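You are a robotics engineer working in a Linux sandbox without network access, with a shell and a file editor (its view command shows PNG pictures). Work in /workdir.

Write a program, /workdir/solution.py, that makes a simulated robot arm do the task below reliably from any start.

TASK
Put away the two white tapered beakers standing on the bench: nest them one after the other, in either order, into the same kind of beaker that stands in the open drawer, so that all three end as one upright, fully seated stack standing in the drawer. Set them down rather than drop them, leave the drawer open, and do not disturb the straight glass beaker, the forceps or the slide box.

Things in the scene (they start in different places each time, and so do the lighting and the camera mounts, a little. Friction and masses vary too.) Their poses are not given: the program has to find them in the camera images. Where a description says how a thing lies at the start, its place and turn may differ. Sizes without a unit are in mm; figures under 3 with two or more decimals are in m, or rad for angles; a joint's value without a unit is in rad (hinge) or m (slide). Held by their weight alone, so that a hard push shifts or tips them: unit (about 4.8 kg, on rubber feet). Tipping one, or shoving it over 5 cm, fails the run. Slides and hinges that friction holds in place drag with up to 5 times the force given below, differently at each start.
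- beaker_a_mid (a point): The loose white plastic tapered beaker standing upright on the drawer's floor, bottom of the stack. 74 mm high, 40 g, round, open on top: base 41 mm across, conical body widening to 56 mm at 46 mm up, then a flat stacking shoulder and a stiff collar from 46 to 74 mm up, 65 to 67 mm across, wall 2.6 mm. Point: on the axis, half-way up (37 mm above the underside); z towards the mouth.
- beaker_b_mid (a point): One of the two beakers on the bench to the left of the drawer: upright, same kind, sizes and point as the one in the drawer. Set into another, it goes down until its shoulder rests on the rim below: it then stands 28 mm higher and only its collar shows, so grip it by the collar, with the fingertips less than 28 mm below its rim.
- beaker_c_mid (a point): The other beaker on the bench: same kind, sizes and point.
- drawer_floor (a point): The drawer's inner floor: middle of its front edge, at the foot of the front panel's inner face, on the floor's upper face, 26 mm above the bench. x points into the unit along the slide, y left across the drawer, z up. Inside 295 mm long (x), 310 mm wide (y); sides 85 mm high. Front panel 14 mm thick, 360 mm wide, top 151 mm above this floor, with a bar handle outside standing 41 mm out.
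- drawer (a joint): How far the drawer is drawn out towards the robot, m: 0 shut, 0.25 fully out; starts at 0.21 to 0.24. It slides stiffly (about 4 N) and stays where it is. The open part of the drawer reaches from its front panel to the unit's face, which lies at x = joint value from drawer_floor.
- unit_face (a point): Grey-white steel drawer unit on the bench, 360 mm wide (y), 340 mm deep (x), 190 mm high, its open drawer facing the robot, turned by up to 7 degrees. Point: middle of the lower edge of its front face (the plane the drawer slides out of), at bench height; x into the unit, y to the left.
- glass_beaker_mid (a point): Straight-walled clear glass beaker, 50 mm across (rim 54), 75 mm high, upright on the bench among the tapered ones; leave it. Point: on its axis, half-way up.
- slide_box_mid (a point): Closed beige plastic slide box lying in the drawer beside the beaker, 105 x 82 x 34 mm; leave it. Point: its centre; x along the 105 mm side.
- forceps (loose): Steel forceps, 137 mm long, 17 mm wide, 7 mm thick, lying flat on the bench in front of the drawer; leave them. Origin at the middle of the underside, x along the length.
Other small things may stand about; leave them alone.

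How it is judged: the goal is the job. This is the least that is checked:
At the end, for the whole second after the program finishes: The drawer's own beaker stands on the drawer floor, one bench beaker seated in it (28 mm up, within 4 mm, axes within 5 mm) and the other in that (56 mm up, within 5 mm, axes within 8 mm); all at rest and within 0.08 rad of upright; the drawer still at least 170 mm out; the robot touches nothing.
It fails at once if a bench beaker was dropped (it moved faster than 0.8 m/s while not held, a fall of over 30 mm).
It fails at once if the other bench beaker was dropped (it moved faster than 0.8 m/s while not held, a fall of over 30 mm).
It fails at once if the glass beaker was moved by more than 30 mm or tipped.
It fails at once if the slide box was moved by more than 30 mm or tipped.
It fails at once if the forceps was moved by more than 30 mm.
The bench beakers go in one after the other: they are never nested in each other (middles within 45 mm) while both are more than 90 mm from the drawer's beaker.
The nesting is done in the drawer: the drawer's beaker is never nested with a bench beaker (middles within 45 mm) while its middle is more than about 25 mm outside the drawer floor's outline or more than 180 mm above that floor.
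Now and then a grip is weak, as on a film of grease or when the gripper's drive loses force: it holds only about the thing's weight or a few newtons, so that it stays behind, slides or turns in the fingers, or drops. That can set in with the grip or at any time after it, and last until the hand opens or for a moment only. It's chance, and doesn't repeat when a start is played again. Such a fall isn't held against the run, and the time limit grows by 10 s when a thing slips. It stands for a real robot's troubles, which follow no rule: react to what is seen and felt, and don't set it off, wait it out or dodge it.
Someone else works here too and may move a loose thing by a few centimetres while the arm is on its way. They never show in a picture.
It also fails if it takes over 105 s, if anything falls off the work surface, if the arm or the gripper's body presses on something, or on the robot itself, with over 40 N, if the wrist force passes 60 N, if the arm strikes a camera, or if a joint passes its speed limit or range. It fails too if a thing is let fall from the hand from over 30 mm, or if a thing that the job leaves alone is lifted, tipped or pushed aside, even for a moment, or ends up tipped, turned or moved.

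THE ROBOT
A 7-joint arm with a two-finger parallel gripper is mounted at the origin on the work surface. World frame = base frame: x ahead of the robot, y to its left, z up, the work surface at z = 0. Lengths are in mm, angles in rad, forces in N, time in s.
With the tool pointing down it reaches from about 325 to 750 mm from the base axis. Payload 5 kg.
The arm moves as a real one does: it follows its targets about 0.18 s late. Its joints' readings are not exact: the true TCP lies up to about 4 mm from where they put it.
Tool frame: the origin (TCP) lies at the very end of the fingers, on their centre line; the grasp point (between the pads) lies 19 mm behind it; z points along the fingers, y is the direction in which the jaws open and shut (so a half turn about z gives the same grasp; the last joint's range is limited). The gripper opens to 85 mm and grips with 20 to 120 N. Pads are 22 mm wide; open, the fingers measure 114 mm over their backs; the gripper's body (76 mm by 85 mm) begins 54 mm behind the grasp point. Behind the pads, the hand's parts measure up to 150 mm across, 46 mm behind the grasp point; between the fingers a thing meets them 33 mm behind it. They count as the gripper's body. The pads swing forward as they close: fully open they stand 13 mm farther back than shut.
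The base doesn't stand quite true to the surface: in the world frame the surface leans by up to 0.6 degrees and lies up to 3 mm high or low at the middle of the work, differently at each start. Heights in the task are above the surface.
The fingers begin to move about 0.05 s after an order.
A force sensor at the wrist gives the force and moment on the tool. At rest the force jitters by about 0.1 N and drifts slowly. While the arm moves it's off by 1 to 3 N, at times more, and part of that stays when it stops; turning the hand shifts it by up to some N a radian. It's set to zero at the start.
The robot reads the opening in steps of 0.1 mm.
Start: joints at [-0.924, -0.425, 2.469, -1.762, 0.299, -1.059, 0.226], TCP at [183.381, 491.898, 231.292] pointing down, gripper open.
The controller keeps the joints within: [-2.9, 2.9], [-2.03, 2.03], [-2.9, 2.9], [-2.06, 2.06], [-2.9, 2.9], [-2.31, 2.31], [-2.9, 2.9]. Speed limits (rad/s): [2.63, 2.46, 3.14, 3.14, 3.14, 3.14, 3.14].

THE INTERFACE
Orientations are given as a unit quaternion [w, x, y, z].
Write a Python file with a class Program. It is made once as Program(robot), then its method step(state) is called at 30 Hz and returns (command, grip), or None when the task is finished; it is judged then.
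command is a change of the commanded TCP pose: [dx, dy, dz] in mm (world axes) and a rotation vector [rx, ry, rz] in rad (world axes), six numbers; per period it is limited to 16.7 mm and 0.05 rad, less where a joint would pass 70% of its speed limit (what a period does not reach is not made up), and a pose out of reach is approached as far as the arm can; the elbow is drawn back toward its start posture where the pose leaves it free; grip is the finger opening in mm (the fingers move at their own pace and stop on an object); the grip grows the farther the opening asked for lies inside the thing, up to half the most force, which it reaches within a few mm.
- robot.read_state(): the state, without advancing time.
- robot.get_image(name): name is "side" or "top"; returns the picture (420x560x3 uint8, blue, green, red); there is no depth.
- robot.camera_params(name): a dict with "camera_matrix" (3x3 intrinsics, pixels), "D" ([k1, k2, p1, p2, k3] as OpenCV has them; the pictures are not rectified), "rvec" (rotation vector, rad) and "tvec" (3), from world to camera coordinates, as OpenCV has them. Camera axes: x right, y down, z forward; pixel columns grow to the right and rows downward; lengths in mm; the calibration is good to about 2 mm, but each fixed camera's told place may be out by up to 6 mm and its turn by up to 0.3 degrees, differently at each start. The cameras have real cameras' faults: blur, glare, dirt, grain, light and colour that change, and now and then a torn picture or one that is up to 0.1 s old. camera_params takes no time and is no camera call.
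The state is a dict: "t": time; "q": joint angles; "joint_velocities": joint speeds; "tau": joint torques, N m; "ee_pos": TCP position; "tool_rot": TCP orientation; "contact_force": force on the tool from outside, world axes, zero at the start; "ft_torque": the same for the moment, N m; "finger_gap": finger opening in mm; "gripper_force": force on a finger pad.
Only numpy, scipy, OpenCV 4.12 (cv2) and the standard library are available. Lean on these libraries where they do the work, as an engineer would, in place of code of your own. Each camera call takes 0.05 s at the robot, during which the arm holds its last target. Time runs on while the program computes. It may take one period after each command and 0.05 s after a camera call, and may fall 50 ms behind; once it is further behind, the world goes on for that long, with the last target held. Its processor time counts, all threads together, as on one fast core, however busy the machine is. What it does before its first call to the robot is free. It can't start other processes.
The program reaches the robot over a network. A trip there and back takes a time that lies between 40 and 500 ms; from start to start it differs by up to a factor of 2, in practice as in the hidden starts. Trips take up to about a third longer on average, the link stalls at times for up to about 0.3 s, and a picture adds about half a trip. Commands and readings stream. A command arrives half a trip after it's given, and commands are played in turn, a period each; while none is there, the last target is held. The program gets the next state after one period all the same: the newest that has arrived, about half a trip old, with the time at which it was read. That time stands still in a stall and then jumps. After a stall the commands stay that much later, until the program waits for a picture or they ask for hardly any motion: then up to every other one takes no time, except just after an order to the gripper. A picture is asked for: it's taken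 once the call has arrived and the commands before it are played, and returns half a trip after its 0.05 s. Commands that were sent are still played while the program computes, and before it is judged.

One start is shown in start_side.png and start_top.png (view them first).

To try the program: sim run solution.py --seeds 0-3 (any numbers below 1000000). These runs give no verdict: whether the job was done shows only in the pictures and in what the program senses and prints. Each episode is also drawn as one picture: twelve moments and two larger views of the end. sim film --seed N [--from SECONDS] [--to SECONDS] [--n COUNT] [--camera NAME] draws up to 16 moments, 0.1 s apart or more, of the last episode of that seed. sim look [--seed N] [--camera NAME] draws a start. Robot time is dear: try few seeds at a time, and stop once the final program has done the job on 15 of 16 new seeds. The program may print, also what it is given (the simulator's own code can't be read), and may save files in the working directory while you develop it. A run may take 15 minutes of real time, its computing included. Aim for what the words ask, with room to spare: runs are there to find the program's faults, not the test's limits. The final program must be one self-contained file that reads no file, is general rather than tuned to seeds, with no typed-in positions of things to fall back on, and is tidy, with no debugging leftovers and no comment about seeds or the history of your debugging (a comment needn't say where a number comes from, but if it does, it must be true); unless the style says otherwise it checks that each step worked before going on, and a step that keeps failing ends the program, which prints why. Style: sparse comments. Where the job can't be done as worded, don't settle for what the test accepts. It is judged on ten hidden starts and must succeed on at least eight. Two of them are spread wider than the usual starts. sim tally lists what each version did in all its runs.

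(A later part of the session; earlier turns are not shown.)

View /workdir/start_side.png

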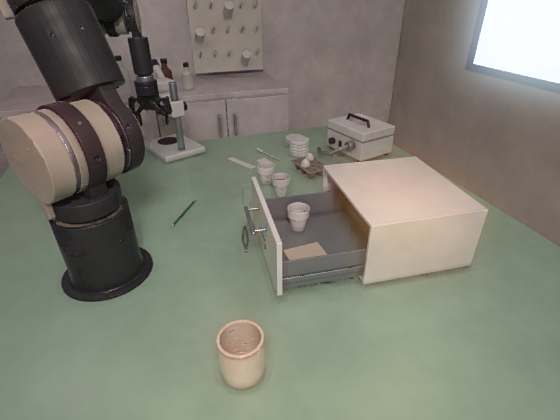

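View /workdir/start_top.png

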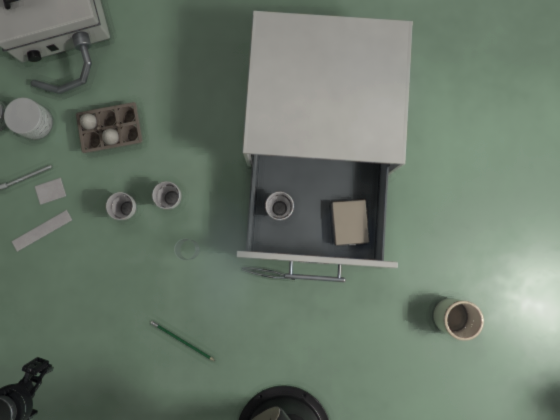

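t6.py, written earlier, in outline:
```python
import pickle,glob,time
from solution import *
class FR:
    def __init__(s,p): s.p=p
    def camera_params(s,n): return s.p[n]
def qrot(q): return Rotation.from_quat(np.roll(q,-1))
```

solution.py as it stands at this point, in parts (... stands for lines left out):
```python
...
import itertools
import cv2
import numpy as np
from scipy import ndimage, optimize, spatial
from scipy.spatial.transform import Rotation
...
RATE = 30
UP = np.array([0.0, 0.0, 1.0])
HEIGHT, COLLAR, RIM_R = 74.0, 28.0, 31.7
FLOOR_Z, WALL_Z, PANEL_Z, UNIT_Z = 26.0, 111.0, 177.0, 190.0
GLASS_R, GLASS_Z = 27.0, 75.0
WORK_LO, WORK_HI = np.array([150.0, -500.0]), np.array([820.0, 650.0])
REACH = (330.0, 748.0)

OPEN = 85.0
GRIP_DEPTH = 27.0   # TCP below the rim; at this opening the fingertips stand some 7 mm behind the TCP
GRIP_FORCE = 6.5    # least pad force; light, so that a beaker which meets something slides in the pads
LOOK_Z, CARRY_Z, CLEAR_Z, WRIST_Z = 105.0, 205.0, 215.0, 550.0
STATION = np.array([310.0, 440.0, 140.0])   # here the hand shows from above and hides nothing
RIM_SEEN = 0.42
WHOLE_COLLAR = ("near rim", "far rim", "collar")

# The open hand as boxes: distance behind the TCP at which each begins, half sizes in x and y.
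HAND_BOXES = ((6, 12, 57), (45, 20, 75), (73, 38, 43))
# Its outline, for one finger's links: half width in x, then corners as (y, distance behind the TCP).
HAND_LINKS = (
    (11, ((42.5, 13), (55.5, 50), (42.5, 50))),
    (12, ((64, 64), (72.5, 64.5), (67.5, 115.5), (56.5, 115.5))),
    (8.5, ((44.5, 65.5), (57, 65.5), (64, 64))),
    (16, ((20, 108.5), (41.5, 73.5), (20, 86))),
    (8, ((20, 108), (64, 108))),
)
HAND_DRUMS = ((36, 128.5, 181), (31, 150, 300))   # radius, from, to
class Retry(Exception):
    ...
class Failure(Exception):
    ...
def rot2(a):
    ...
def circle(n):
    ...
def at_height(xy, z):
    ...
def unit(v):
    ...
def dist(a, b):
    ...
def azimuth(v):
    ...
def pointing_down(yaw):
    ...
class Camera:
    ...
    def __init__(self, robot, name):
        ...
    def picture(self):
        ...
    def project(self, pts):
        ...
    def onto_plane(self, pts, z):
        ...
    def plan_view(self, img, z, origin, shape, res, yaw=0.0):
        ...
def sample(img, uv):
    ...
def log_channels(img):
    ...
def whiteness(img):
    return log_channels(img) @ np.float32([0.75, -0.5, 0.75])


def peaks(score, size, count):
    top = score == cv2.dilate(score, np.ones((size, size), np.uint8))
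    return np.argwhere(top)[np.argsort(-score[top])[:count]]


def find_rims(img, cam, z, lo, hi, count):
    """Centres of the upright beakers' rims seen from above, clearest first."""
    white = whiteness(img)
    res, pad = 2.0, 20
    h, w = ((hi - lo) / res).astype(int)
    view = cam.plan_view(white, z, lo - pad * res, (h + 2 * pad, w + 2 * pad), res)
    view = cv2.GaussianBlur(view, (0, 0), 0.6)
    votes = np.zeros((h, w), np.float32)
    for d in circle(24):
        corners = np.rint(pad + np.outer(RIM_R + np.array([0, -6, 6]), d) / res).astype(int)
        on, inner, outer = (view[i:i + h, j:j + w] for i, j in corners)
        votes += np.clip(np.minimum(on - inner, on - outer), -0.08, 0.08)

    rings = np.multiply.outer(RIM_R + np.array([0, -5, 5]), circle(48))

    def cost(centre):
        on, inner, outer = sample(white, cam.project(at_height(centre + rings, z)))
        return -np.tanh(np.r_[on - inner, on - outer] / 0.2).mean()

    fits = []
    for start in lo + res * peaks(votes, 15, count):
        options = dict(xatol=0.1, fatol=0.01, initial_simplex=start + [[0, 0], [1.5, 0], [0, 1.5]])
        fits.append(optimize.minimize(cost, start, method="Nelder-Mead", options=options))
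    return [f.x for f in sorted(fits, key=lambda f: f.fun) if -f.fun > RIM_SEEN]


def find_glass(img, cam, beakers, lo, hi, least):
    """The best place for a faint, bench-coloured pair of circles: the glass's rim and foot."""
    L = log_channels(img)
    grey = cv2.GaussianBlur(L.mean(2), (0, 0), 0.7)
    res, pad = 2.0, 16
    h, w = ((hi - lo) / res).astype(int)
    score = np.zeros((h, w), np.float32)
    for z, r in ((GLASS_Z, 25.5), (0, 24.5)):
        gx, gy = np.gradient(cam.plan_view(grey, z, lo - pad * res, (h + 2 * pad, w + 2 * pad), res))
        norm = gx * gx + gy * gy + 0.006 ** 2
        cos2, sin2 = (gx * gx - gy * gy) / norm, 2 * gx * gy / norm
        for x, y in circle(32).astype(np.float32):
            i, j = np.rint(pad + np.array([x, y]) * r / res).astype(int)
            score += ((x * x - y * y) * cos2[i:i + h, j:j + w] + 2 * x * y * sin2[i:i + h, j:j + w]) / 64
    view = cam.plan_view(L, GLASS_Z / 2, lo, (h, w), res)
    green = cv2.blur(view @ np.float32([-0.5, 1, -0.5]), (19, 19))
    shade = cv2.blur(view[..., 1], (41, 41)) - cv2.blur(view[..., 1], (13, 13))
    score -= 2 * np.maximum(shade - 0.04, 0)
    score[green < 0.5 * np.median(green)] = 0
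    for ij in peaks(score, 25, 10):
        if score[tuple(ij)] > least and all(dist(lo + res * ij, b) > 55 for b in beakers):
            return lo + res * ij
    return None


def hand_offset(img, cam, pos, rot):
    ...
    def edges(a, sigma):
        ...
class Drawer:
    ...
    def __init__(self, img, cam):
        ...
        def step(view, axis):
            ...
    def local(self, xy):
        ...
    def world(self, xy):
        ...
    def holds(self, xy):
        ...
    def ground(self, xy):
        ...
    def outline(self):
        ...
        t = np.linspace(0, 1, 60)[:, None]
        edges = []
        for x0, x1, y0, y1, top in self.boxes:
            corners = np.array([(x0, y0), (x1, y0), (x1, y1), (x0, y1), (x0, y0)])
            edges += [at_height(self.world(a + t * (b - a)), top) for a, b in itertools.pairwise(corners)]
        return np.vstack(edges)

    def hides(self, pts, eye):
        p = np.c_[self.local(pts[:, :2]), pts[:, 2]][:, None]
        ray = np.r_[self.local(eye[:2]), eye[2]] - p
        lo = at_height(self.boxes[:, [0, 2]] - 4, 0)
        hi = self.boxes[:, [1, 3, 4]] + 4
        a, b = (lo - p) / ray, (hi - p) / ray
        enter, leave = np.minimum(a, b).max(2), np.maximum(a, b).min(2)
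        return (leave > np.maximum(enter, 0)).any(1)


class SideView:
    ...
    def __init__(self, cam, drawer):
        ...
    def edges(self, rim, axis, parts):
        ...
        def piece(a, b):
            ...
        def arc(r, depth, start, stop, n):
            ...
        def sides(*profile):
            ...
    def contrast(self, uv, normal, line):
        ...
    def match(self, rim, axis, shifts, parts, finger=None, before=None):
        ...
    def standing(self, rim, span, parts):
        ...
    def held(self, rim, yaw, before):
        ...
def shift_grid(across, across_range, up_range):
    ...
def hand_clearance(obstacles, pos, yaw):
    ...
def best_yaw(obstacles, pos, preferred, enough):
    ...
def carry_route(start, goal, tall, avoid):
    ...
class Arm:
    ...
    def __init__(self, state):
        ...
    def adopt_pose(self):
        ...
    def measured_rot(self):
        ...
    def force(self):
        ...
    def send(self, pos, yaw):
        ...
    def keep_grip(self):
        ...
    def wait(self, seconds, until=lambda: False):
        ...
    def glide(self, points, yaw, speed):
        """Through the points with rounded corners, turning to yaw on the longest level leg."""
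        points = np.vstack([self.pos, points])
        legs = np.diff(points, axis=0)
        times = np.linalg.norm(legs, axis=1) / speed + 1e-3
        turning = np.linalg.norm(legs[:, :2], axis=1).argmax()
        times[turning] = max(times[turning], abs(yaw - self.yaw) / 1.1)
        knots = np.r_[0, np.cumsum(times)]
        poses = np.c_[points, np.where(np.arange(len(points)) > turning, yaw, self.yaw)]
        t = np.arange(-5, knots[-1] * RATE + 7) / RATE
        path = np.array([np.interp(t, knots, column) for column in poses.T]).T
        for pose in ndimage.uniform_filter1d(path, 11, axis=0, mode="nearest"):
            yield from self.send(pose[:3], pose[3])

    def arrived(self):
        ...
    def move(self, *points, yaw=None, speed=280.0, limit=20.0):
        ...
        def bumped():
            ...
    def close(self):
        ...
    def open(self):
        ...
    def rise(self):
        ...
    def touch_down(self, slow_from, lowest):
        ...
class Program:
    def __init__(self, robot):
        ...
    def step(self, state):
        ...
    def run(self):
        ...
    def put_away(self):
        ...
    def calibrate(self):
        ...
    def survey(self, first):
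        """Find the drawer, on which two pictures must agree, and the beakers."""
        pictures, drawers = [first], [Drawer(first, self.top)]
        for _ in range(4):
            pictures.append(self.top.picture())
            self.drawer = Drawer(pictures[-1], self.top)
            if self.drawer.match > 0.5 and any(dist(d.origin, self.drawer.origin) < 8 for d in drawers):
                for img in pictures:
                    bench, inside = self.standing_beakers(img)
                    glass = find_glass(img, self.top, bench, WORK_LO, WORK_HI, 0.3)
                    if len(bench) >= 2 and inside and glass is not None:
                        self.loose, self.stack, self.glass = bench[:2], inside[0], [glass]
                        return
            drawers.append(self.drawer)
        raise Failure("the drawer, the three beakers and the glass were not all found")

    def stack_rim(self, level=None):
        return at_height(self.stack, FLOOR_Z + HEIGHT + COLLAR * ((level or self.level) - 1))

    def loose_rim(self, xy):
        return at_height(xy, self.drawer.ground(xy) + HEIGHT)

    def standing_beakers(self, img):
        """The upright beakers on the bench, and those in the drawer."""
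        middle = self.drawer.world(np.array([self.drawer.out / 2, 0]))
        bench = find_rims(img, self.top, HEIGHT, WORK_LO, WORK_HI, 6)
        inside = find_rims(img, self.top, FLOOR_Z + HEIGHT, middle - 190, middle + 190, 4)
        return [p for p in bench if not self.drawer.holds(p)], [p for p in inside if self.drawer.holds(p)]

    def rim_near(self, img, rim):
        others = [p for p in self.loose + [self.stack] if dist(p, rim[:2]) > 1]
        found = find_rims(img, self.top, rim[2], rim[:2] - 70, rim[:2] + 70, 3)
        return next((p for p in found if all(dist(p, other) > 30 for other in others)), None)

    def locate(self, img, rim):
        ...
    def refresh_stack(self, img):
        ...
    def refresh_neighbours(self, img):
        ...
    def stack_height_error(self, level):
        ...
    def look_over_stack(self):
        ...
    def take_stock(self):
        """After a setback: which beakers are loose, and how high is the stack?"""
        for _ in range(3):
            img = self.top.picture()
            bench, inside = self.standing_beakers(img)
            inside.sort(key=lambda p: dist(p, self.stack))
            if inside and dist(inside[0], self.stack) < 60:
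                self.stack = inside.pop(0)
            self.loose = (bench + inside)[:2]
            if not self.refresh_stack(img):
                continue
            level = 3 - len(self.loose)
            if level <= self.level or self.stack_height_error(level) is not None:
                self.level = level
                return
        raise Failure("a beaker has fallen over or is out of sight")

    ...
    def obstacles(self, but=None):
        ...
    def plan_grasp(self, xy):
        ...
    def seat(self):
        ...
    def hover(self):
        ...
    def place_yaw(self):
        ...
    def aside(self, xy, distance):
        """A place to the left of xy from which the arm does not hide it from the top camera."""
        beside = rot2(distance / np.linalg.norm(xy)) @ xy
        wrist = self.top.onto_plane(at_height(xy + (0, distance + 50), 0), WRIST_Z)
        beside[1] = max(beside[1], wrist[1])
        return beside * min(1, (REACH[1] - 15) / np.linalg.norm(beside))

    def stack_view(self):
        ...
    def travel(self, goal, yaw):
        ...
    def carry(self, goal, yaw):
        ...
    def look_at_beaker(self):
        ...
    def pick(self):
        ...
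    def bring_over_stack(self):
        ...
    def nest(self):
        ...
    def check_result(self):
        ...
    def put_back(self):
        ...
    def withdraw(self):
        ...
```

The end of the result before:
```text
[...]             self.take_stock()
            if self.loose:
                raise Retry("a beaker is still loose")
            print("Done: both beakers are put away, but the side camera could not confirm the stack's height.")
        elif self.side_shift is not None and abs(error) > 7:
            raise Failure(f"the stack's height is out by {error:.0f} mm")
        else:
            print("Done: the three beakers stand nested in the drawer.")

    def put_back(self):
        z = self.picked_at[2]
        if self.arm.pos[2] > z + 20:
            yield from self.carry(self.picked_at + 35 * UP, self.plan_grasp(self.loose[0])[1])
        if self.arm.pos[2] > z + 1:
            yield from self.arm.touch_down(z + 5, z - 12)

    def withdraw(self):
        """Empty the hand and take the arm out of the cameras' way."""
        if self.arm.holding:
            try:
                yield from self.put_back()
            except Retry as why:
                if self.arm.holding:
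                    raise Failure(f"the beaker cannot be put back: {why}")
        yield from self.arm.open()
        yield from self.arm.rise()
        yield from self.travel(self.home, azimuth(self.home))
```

```bash
cd /workdir; cat > t9.py <<'E'
import pickle,glob
import solution as S
from solution import *
from t6 import FR
for n,tm in (('17723',5.1),('3102',6.3),('15989',5.4),('26013',4.8),('22968',1.3),('33126',5.3)):
    d=pickle.load(open('data/r_%s.pkl'%n,'rb'));st=min((l[0] for l in d['log']),key=lambda s:abs(s['t']-tm))
    L=[e['loose'] for e in d['ev'] if e['loose']][0]
    print(n,st['ee_pos'].round(),[(p.round().tolist(),int(dist(p,st['ee_pos'][:2])),int(dist(at_height(p,37),st['ee_pos']))) for p in L])
S.RIM_SEEN=-1
rings=np.multiply.outer(RIM_R + np.array([0, -5, 5]), circle(48))
T=[];F=[]
ims=[]
for f in sorted(glob.glob('data/r_*')):
    d=pickle.load(open(f,'rb'));top=Camera(FR(d['p']),'top')
    ims+=[(e['img'],top,e['pos'][1]>430 and e['level']==1 and e['t']<5) for e in d['ev'] if e['cam']=='top']
ims+=[(cv2.imread('looks/top_%d.png'%s),top,True) for s in range(4,28)]
for img,top,clear in ims:
    w=whiteness(img);R=[]
    for c in find_rims(img,top,74,WORK_LO,WORK_HI,8):
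        on,i,o=sample(w,top.project(at_height(c+rings,74)))
        R.append([np.tanh(np.r_[on-i,on-o]/.2).mean(),np.tanh(np.r_[on-i,on-o]/.1).mean(),np.tanh(np.minimum(on-i,on-o)/.1).mean(),*c,clear])
    if clear: T+=R[:3]
    F+=R[3:]
T=np.array(T);F=np.array(F);np.set_printoptions(suppress=True,precision=2)
print(len(T));print(T[np.argsort(T[:,0])[:8]]);print(F[np.argsort(-F[:,0])[:10]]);print(F[F[:,5]>0][:,:3].max(0),F[:,:3].max(0),T[:,:3].min(0))
S.RIM_SEEN=.42
out=[]
for s in range(4,28):
    img=cv2.imread('looks/top_%d.png'%s);g=find_glass(img,top,find_rims(img,top,74,WORK_LO,WORK_HI,6),WORK_LO,WORK_HI,.3)
    out.append(cv2.resize(cv2.getRectSubPix(img,(60,60),tuple(top.project(at_height(g,37)))),None,fx=2,fy=2))
cv2.imwrite('a.png',np.vstack([np.hstack(out[i:i+8]) for i in (0,8,16)]))
E
python3 t9.py
```

View /workdir/a.png

```text
17723 [357. 396. 132.] [([535.0, 182.0], 278, 294), ([463.0, 401.0], 105, 142)]
3102 [458. 373. 125.] [([660.0, 220.0], 253, 268), ([597.0, 370.0], 139, 164)]
15989 [338. 346. 122.] [([404.0, 193.0], 166, 186), ([477.0, 372.0], 141, 164)]
26013 [348. 400. 134.] [([532.0, 160.0], 302, 317), ([418.0, 288.0], 132, 163)]
22968 [249. 467. 185.] [([510.0, 219.0], 359, 389), ([414.0, 386.0], 184, 236)]
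33126 [321. 383. 130.] [([387.0, 163.0], 228, 247), ([527.0, 377.0], 205, 225)]
249
[[  0.29   0.32  -0.02 512.22 -22.86   1.  ]
 [  0.3    0.35  -0.03 505.34  -6.15   1.  ]
 [  0.5    0.61   0.42 472.19 428.16   1.  ]
 [  0.52   0.58   0.26 426.   292.02   1.  ]
 [  0.52   0.6    0.22 416.98 390.47   1.  ]
 [  0.52   0.61   0.23 417.07 390.46   1.  ]
 [  0.53   0.59   0.19 417.01 390.53   1.  ]
 [  0.53   0.61   0.23 416.98 390.54   1.  ]]
[[  0.86   0.94   0.89 431.83 301.96   1.  ]
 [  0.85   0.94   0.88 431.79 302.1    1.  ]
 [  0.84   0.94   0.87 431.85 301.96   1.  ]
 [  0.77   0.87   0.76 440.49 217.74   1.  ]
 [  0.77   0.92   0.85 572.78 428.53   0.  ]
 [  0.76   0.91   0.83 572.87 428.7    1.  ]
 [  0.75   0.9    0.81 572.82 428.8    1.  ]
 [  0.74   0.9    0.8  572.86 428.84   1.  ]
 [  0.69   0.79   0.63 485.49 315.56   0.  ]
 [  0.57   0.64   0.48 431.69 302.18   0.  ]]
[0.86 0.94 0.89] [0.86 0.94 0.89] [ 0.29  0.32 -0.03]
```

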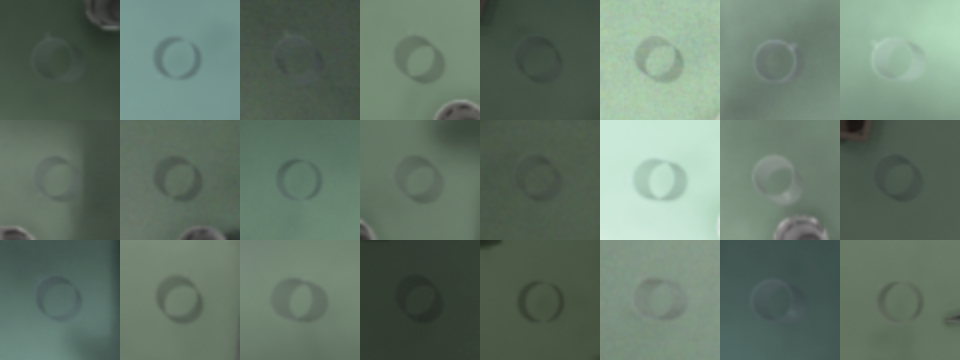

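```bash
cd /workdir; python3 - <<'E'
s=open('solution.py').read()
def rep(a,b):
    global s
    assert s.count(a)==1,(a,s.count(a)); s=s.replace(a,b)
def between(a,b,new):
    global s
    i=s.index(a);j=s.index(b,i) if b else len(s); s=s[:i]+new+s[j:]
between("def peaks","def find_rims",'''def peaks(score, spacing, count):
    score, found = score.copy(), []
    for _ in range(count):
        at = cv2.minMaxLoc(score)[3]
        found.append(at[::-1])
        cv2.circle(score, at, spacing, float(score.min()), -1)
    return np.array(found)


''')
rep("peaks(votes, 15, count)","peaks(votes, 20, count)")
rep("peaks(score, 25, 10)","peaks(score, 15, 10)")
rep("RIM_SEEN = 0.42","RIM_SEEN = 0.4")
rep('''        times = np.linalg.norm(legs, axis=1) / speed + 1e-3
''','''        # Near the base the elbow swings fast for little motion of the hand.
        radius = np.linalg.norm(np.linspace(points[:-1, :2], points[1:, :2], 9), axis=-1).min(0)
        speeds = np.minimum(speed, np.interp(radius, (380, 490), (90, 300)))
        times = np.linalg.norm(legs, axis=1) / speeds + 1e-3
''')
rep("        return beside * min(1, (REACH[1] - 15) / np.linalg.norm(beside))","        return unit(beside) * np.clip(np.linalg.norm(beside), REACH[0] + 100, REACH[1] - 15)")
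rep("# here the hand shows from above and hides nothing","# here the top camera sees the hand's outline")
rep('''    def hides(self, pts, eye):
''','''    def hides(self, pts, eye):
        """Which points have one of the boxes between them and the eye."""
''')
open('solution.py','w').write(s)
E
sed -i 's/^S.RIM_SEEN=.42/S.RIM_SEEN=.4/' t9.py; python3 t9.py | tail -22; sed -n 330,530p solution.py
```

```text
22968 [249. 467. 185.] [([510.0, 219.0], 359, 389), ([414.0, 386.0], 184, 236)]
33126 [321. 383. 130.] [([387.0, 163.0], 228, 247), ([527.0, 377.0], 205, 225)]
249
[[  0.29   0.32  -0.02 512.22 -22.86   1.  ]
 [  0.3    0.35  -0.03 505.34  -6.15   1.  ]
 [  0.5    0.61   0.42 472.19 428.16   1.  ]
 [  0.52   0.58   0.26 426.   292.02   1.  ]
 [  0.52   0.6    0.22 416.98 390.47   1.  ]
 [  0.52   0.61   0.23 417.07 390.46   1.  ]
 [  0.53   0.59   0.19 417.01 390.53   1.  ]
 [  0.53   0.61   0.23 416.98 390.54   1.  ]]
[[  0.47   0.57   0.32 272.9  533.45   1.  ]
 [  0.47   0.51   0.27 284.84 537.67   1.  ]
 [  0.45   0.51   0.18 286.35 534.95   1.  ]
 [  0.45   0.49   0.32 285.29 539.75   1.  ]
 [  0.43   0.44   0.16 272.03 537.32   1.  ]
 [  0.42   0.48   0.15 273.58 533.35   1.  ]
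 [  0.42   0.49   0.14 280.19 545.23   1.  ]
 [  0.41   0.49   0.27 285.17 543.96   1.  ]
 [  0.41   0.48   0.27 282.74 534.46   1.  ]
 [  0.41   0.48   0.25 285.05 535.24   1.  ]]
[0.47 0.57 0.32] [0.47 0.57 0.32] [ 0.29  0.32 -0.03]
        clear = pieces >= 7 and score.max() > max(0.4, score[dist(shifts, best) > 6].max() + 0.07)
        return best if clear else None

    def held(self, rim, yaw, before):
        """Rim centre and axis of the beaker between the pads, where it can shift, sink and swing."""
        across, jaws = at_height(rot2(yaw).T, 0)
        finger = rim - 20 * UP + 38 * jaws * np.sign(jaws @ (self.cam.pos - rim))
        shifts = shift_grid(across, (-11, 11), (-22, 8))
        fits = []
        for tilt in np.radians(np.arange(-15, 16, 3)):
            axis = np.cos(tilt) * UP + np.sin(tilt) * across
            score, _ = self.match(rim, axis, shifts, ("near rim", "collar", "cone"), finger, before)
            score -= 0.15 * abs(tilt) + 0.001 * np.linalg.norm(shifts, axis=1)
            fits.append((score.max(), rim + shifts[score.argmax()], axis))
        score, rim, axis = max(fits, key=lambda f: f[0])
        return (rim, axis) if score > 0.28 else None


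def shift_grid(across, across_range, up_range):
    a, b = np.meshgrid(*(np.arange(lo, hi + 1) for lo, hi in (across_range, up_range)))
    return np.outer(a, across) + np.outer(b, UP)


def hand_clearance(obstacles, pos, yaw):
    """Least level distance from the open hand to the obstacles' top edges."""
    local = abs((obstacles[:, :2] - pos[:2]) @ rot2(yaw))
    gaps = [np.linalg.norm(np.maximum(local[obstacles[:, 2] + 8 > pos[2] + behind] - half, 0), axis=1)
            for behind, *half in HAND_BOXES]
    return np.concatenate(gaps).min(initial=200.0)


def best_yaw(obstacles, pos, preferred, enough):
    """The turn of the hand that leaves enough room, nearest to the preferred one, and that room."""
    yaws = azimuth(pos) + np.radians(np.arange(-90, 91, 5))
    room = np.array([hand_clearance(obstacles, pos, yaw) for yaw in yaws])
    best = np.argmax(np.minimum(room, enough) - 3 * abs(yaws - preferred))
    return yaws[best], room[best]


def carry_route(start, goal, tall, avoid):
    """A via point round the tall edges that keeps off the things to avoid, and the height to carry at."""
    vias = (start + goal) / 2 + 35.0 * (np.indices((15, 15)).reshape(2, -1).T - 7)
    paths = np.concatenate([np.linspace(start, vias, 25), np.linspace(vias, goal, 25)])
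    tree = spatial.KDTree(tall)
    needed = min(52, tree.query([start, goal])[0].min() - 3)
    blocked = tree.query(paths, distance_upper_bound=needed)[0].min(0) < needed
    radius = np.linalg.norm(paths, axis=-1)
    cost = dist(start, vias) + dist(vias, goal)
    cost += 1e5 * ((radius.min(0) < REACH[0]) | (radius.max(0) > REACH[1])) + 600 * blocked
    for thing in avoid:
        cost += 8 * np.maximum(75 - dist(paths, thing).min(0), 0)
    best = cost.argmin()
    return vias[best], CARRY_Z + 60 * blocked[best]


class Arm:
    """Keeps the commanded pose. Its motions are generators that yield one command a period."""

    def __init__(self, state):
        self.state = state
        self.grip = OPEN
        self.holding = False
        self.slack_since = 0.0
        self.free_force = self.force()
        self.adopt_pose()

    def adopt_pose(self):
        self.pos = np.array(self.state["ee_pos"], float)
        self.rot = self.measured_rot()
        ahead = azimuth(self.pos)
        self.yaw = ahead + azimuth(self.rot.apply((1, 0, 0))[:2] @ rot2(ahead))

    def measured_rot(self):
        return Rotation.from_quat(np.roll(self.state["tool_rot"], -1))

    def force(self):
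        return np.array(self.state["contact_force"])

    def send(self, pos, yaw):
        turn = (pointing_down(yaw) * self.rot.inv()).as_rotvec()
        turn *= min(1, 0.045 / (np.linalg.norm(turn) + 1e-9))
        command = np.r_[pos - self.pos, turn]
        self.pos, self.yaw, self.rot = np.array(pos), yaw, Rotation.from_rotvec(turn) * self.rot
        yield command
        if self.holding:
            self.keep_grip()

    def keep_grip(self):
        """Tighten by one small step whenever the fingers have obeyed the last order and still press too little."""
        gap, force = self.state["finger_gap"], self.state["gripper_force"]
        if gap < 62.5:
            self.holding = False
            raise Retry("there is no beaker between the fingers")
        if force >= GRIP_FORCE or gap - self.grip > 0.22 + force / 55:
            self.slack_since = self.state["t"]
        elif self.state["t"] > self.slack_since + 0.12:
            self.grip -= 0.45 if self.grip > 64.4 or force > 1 else 2.5
            self.slack_since = self.state["t"]

    def wait(self, seconds, until=lambda: False):
        for _ in range(round(seconds * RATE)):
            if until():
                return True
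            yield from self.send(self.pos, self.yaw)
        return until()

    def glide(self, points, yaw, speed):
        """Through the points with rounded corners, turning to yaw on the longest level leg."""
        points = np.vstack([self.pos, points])
        legs = np.diff(points, axis=0)
        # Near the base the elbow swings fast for little motion of the hand.
        radius = np.linalg.norm(np.linspace(points[:-1, :2], points[1:, :2], 9), axis=-1).min(0)
        speeds = np.minimum(speed, np.interp(radius, (380, 490), (90, 300)))
        times = np.linalg.norm(legs, axis=1) / speeds + 1e-3
        turning = np.linalg.norm(legs[:, :2], axis=1).argmax()
        times[turning] = max(times[turning], abs(yaw - self.yaw) / 1.1)
        knots = np.r_[0, np.cumsum(times)]
        poses = np.c_[points, np.where(np.arange(len(points)) > turning, yaw, self.yaw)]
        t = np.arange(-5, knots[-1] * RATE + 7) / RATE
        path = np.array([np.interp(t, knots, column) for column in poses.T]).T
        for pose in ndimage.uniform_filter1d(path, 11, axis=0, mode="nearest"):
            yield from self.send(pose[:3], pose[3])

    def arrived(self):
        turn = (self.measured_rot() * self.rot.inv()).magnitude()
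        return dist(self.state["ee_pos"], self.pos) < 1.2 and turn < 0.01

    def move(self, *points, yaw=None, speed=280.0, limit=20.0):
        """Move and come to rest; whatever the controller left out is made up."""
        yaw = self.yaw if yaw is None else yaw

        def bumped():
            return dist(self.force(), self.free_force) > limit

        for _ in range(3):
            for command in self.glide(points, yaw, speed):
                yield command
                if bumped():
                    break
            yield from self.wait(1.5, lambda: self.arrived() or bumped())
            if bumped():
                touched = np.array(self.state["ee_pos"])
                yield from self.glide([touched + 10 * UP], self.yaw, 300.0)
                raise Retry("the hand met something")
            if self.arrived():
                self.free_force = self.force()
                return
            self.adopt_pose()
            points = points[-1:]
        raise Retry(f"the arm does not reach {np.round(points[-1])}")

    def close(self):
        """Close on the collar, up to the light grip."""
        self.grip, self.holding = 67.0, True
        if not (yield from self.wait(6.0, lambda: self.state["gripper_force"] > GRIP_FORCE)):
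            raise Retry("the grip is weak")

    def open(self):
        self.holding, self.grip = False, OPEN
        if not (yield from self.wait(3.0, lambda: self.state["finger_gap"] > OPEN - 3)):
            raise Failure("the fingers do not open")

    def rise(self):
        yield from self.glide([at_height(self.pos[:2], max(self.pos[2], CLEAR_Z))], self.yaw, 200.0)

    def touch_down(self, slow_from, lowest):
        """Lower until the load is taken up; returns the height of the touch, or None if there is none.

        Below slow_from the target leads the measured pose by little, which bounds the force whatever
        the delay of the link.
        """
        rest = self.force()[2]
        sag = np.clip(self.state["ee_pos"][2] - self.pos[2], -0.4, 0.6)
        while (z := self.state["ee_pos"][2] - sag) > lowest:
            slow = z < slow_from + 2
            load = self.force()[2] - rest
            if load > (3 if slow else 6):
                yield from self.send(at_height(self.pos[:2], min(z + 0.3, self.pos[2] + 16)), self.yaw)
                return z
            rest += np.clip(load, -0.02, 0.02)
            goal = z - 1.5 if slow else max(z - 16, slow_from)
            yield from self.send(self.pos - UP * np.clip(self.pos[2] - goal, 0, 1.3), self.yaw)
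        return None


class Program:
    def __init__(self, robot):
        self.top, self.side = Camera(robot, "top"), Camera(robot, "side")
        self.arm = self.home = self.drawer = None
        self.stack, self.level = None, 1
        self.loose = []            # the beakers still to be nested; the first is the one in work
        self.glass = []            # every place where the glass has been seen
        self.side_before = None    # the side view from before the present pick
        self.side_shift = None     # the side camera's error at the stack; None while it cannot see the stack
        self.aim = np.zeros(2)     # the top camera's error at the stack
        self.picked_at = self.placed_at = None
        self.script = self.run()

    def step(self, state):
        self.arm = self.arm or Arm(state)
        self.arm.state = state
```

```bash
cd /workdir; cat > t10.py <<'E'
import pickle,glob
import solution as S
from solution import *
from t6 import FR
S.RIM_SEEN=-1
rings=np.multiply.outer(RIM_R + np.array([0, -5, 5]), circle(48))
T=[];F=[];ims=[];bad=[]
for f in sorted(glob.glob('data/r_*')):
    d=pickle.load(open(f,'rb'));top=Camera(FR(d['p']),'top')
    ims+=[(f,e['img'],top,e['pos'][1]>430 and e['level']==1 and e['t']<5) for e in d['ev'] if e['cam']=='top']
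ims+=[(s,cv2.imread('looks/top_%d.png'%s),top,True) for s in range(4,28)]
for f,img,top,clear in ims:
    w=whiteness(img);R=[]
    for c in find_rims(img,top,74,WORK_LO,WORK_HI,6):
        on,i,o=sample(w,top.project(at_height(c+rings,74)))
        R.append([np.tanh(np.r_[on-i,on-o]/.2).mean(),np.median(on)-np.median(w),*c])
    if clear:
        T+=R[:3]
        if R[2][0]<.51: print(f,np.round(R[:4],2).tolist());bad.append(img)
    F+=[r for r in R[3:] if r[0]>.3]
T=np.array(T);F=np.array(F);np.set_printoptions(suppress=True,precision=2)
print(T[np.argsort(T[:,1])[:8]]);print(len(F),F[np.argsort(-F[:,1])[:12]])
cv2.imwrite('a.png',np.hstack(bad))
E
python3 t10.py
```

View /workdir/a.png

```text
data/r_11267.pkl [[0.67, 0.07, 629.15, 180.35], [0.66, 0.06, 673.65, -200.24], [0.5, 0.23, 472.19, 428.16], [0.38, -1.36, 279.59, 541.87]]
data/r_22968.pkl [[0.82, 0.33, 512.85, 224.24], [0.8, 0.27, 686.53, 21.31], [0.3, 0.02, 505.34, -6.15], [0.27, 0.08, 265.34, -437.01]]
data/r_22968.pkl [[0.83, 0.37, 512.8, 224.16], [0.81, 0.29, 686.48, 21.17], [0.23, -0.98, 173.18, 625.14], [0.16, 0.15, 172.89, 568.51]]
13 [[0.82, 0.33, 513.97, 205.69], [0.81, 0.28, 690.84, 8.87], [0.29, 0.04, 512.22, -22.86], [0.14, 0.25, 683.6, 578.25]]
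[[   0.23   -0.98  173.18  625.14]
 [   0.8    -0.21  633.4  -311.25]
 [   0.62   -0.1   588.52  211.3 ]
 [   0.68   -0.09  453.64  136.35]
 [   0.68   -0.08  566.8   294.4 ]
 [   0.56   -0.05  553.61  220.51]
 [   0.62   -0.04  572.95  198.21]
 [   0.77   -0.01  566.8   294.82]]
41 [[   0.31    0.24  662.29  267.64]
 [   0.32    0.19  666.66  264.99]
 [   0.31    0.01  483.75  583.25]
 [   0.31   -0.11  747.95  400.29]
 [   0.31   -0.15  276.04 -419.39]
 [   0.3    -0.41  562.19  269.4 ]
 [   0.34   -0.48  784.83  344.16]
 [   0.37   -0.76  288.41  539.07]
 [   0.41   -0.77  285.6   543.15]
 [   0.41   -0.77  285.17  543.96]
 [   0.31   -0.78  282.65  537.48]
 [   0.35   -0.8   280.55  537.94]]
```

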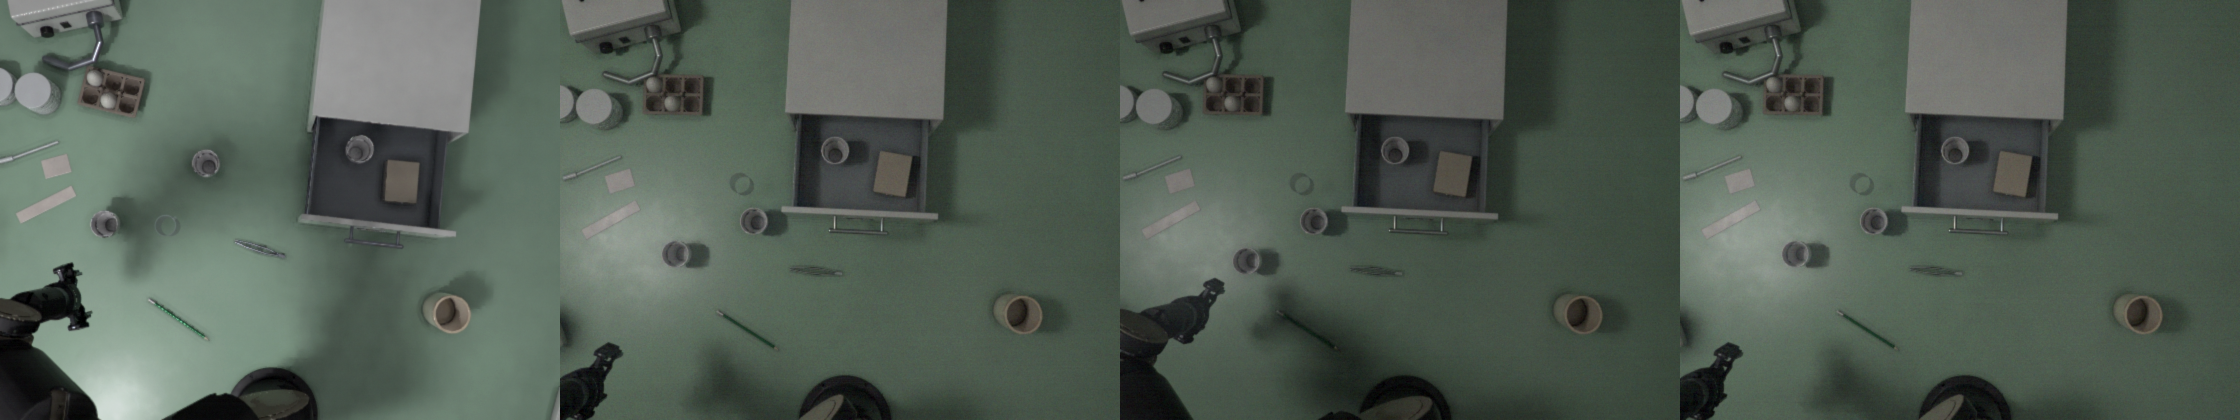

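```bash
cd /workdir; python3 - <<'E'
s=open('solution.py').read()
def rep(a,b):
    global s
    assert s.count(a)==1,(a,s.count(a)); s=s.replace(a,b)
rep("votes += np.clip(np.minimum(on - inner, on - outer), -0.08, 0.08)","votes += np.clip(on - inner, -0.15, 0.15) + np.clip(on - outer, -0.15, 0.15)")
rep("    return [f.x for f in sorted(fits, key=lambda f: f.fun) if -f.fun > RIM_SEEN]",'''    dark = np.median(white[::4, ::4]) - 0.6
    return [f.x for f in sorted(fits, key=lambda f: f.fun)
            if -f.fun > RIM_SEEN and np.median(profile(f.x)[0]) > dark]''')
rep('''    def cost(centre):
        on, inner, outer = sample(white, cam.project(at_height(centre + rings, z)))
''','''    def profile(centre):
        return sample(white, cam.project(at_height(centre + rings, z)))

    def cost(centre):
        on, inner, outer = profile(centre)
''')
open('solution.py','w').write(s)
E
cat > t11.py <<'E'
import pickle,glob
import solution as S
from solution import *
from t6 import FR
S.RIM_SEEN=-1
rings=np.multiply.outer(RIM_R + np.array([0, -5, 5]), circle(48))
ims=[]
for f in sorted(glob.glob('data/r_*')):
    d=pickle.load(open(f,'rb'));top=Camera(FR(d['p']),'top')
    ims+=[(f,e['img'],top,e['pos'][1]>430 and e['level']==1 and e['t']<5) for e in d['ev'] if e['cam']=='top']
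ims+=[(s,cv2.imread('looks/top_%d.png'%s),top,True) for s in range(4,28)]
for k in (.75,1.25,1.75,2.5):
  S.whiteness=lambda img: log_channels(img)@np.float32([k,1-2*k,k])
  T=[];F=[];L=[]
  for f,img,top,clear in ims:
    w=S.whiteness(img);R=[]
    for c in find_rims(img,top,74,WORK_LO,WORK_HI,10):
        on,i,o=sample(w,top.project(at_height(c+rings,74)))
        R.append((np.tanh(np.r_[on-i,on-o]/.2).mean(),np.median(on)-np.median(w)))
    R+=[(0,0)]*4
    if clear:T+=R[:3]
    F.append(R[3][0])
  print(k,np.sort(np.array(T)[:,0])[:8].round(2),np.sort(F)[-6:].round(2),np.array(T)[:,1].min().round(2))
E
python3 t11.py
```

```text
0.75 [0.5  0.5  0.52 0.52 0.52 0.52 0.53 0.53] [0.35 0.35 0.35 0.36 0.38 0.4 ] -0.21
1.25 [0.53 0.55 0.57 0.57 0.57 0.59 0.59 0.59] [0.37 0.37 0.39 0.41 0.42 0.46] -0.07
1.75 [0.52 0.53 0.56 0.56 0.57 0.57 0.59 0.59] [0.41 0.42 0.43 0.44 0.44 0.49] 0.07
2.5 [0.46 0.49 0.5  0.5  0.5  0.51 0.52 0.53] [0.46 0.47 0.48 0.48 0.5  0.5 ] 0.14
```

```bash
cd /workdir; python3 - <<'E'
s=open('solution.py').read()
def rep(a,b):
    global s
    assert s.count(a)==1,(a,s.count(a)); s=s.replace(a,b)
rep("np.float32([0.75, -0.5, 0.75])","np.float32([1, -1, 1])")
rep("RIM_SEEN = 0.4\n","RIM_CLEAR, RIM_FAINT = 0.44, 0.32   # a faint rim counts only where a beaker must be\n")
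rep("def find_rims(img, cam, z, lo, hi, count):","def find_rims(img, cam, z, lo, hi, count, least):")
rep("-f.fun > RIM_SEEN","-f.fun > least")
rep("bench, inside = self.standing_beakers(img)\n                    glass = find_glass(img, self.top, bench,","bench, inside = self.standing_beakers(img, RIM_FAINT)\n                    glass = find_glass(img, self.top, bench[:2],")
rep("bench, inside = self.standing_beakers(img)\n","bench, inside = self.standing_beakers(img, RIM_CLEAR)\n")
rep("def standing_beakers(self, img):","def standing_beakers(self, img, least):")
rep("WORK_LO, WORK_HI, 6)","WORK_LO, WORK_HI, 10, least)")
rep("middle + 190, 4)","middle + 190, 5, least)")
rep("        return [p for p in bench if not self.drawer.holds(p)], [p","        bench = [p for p in bench if not self.drawer.holds(p) and np.linalg.norm(p) < REACH[1] + 40]\n        return bench, [p")
rep('''        found = find_rims(img, self.top, rim[2], rim[:2] - 70, rim[:2] + 70, 3)
''','''        found = find_rims(img, self.top, rim[2], rim[:2] - 70, rim[:2] + 70, 3, RIM_CLEAR)
        faint = find_rims(img, self.top, rim[2], rim[:2] - 4, rim[:2] + 4, 1, RIM_FAINT)
        found += [p for p in faint if dist(p, rim[:2]) < 3]
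''')
open('solution.py','w').write(s)
E
cat > t12.py <<'E'
import pickle,glob
from solution import *
from t6 import FR
d=pickle.load(open('data/r_5631.pkl','rb'));P=Program(FR(d['p']));out=[]
for s in range(4,28):
    img=cv2.imread('looks/top_%d.png'%s);P.top.picture=lambda:img;P.survey(img);o=img.copy()
    for p,c in [(P.loose[0],(0,0,255)),(P.loose[1],(0,0,255)),(P.stack,(255,0,0)),(P.glass[0],(0,255,255))]: cv2.circle(o,tuple(P.top.project(at_height(p,74)).round().astype(int)),3,c,-1)
    out.append(o[100:320,40:480]);print(round(P.drawer.match,2),[len(x) for x in P.standing_beakers(img,RIM_CLEAR)],[round(P.plan_grasp(p)[2]) for p in P.loose],end=' | ')
cv2.imwrite('a.png',np.vstack([np.hstack(out[i:i+4]) for i in range(0,24,4)]))
E
python3 t12.py
```

View /workdir/a.png

```text
0.72 [2, 1] [83, 31] | 0.8 [2, 1] [105, 173] | 0.8 [2, 1] [31, 33] | 0.8 [2, 1] [19, 32] | 0.8 [2, 1] [68, 116] | 0.8 [2, 1] [80, 44] | 0.8 [2, 1] [113, 64] | 0.73 [2, 1] [89, 30] | 0.8 [2, 1] [36, 73] | 0.8 [2, 1] [25, 113] | 0.8 [2, 1] [186, 176] | 0.8 [2, 1] [34, 27] | 0.8 [2, 1] [47, 98] | 0.79 [2, 1] [50, 35] | 0.79 [2, 1] [57, 38] | 0.79 [2, 1] [122, 120] | 0.8 [2, 1] [84, 136] | 0.79 [2, 1] [33, 49] | 0.71 [2, 1] [66, 76] | 0.78 [2, 1] [32, 200] | 0.8 [2, 1] [73, 80] | 0.79 [2, 1] [63, 63] | 0.79 [2, 1] [58, 62] | 0.8 [2, 1] [49, 200] |
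```

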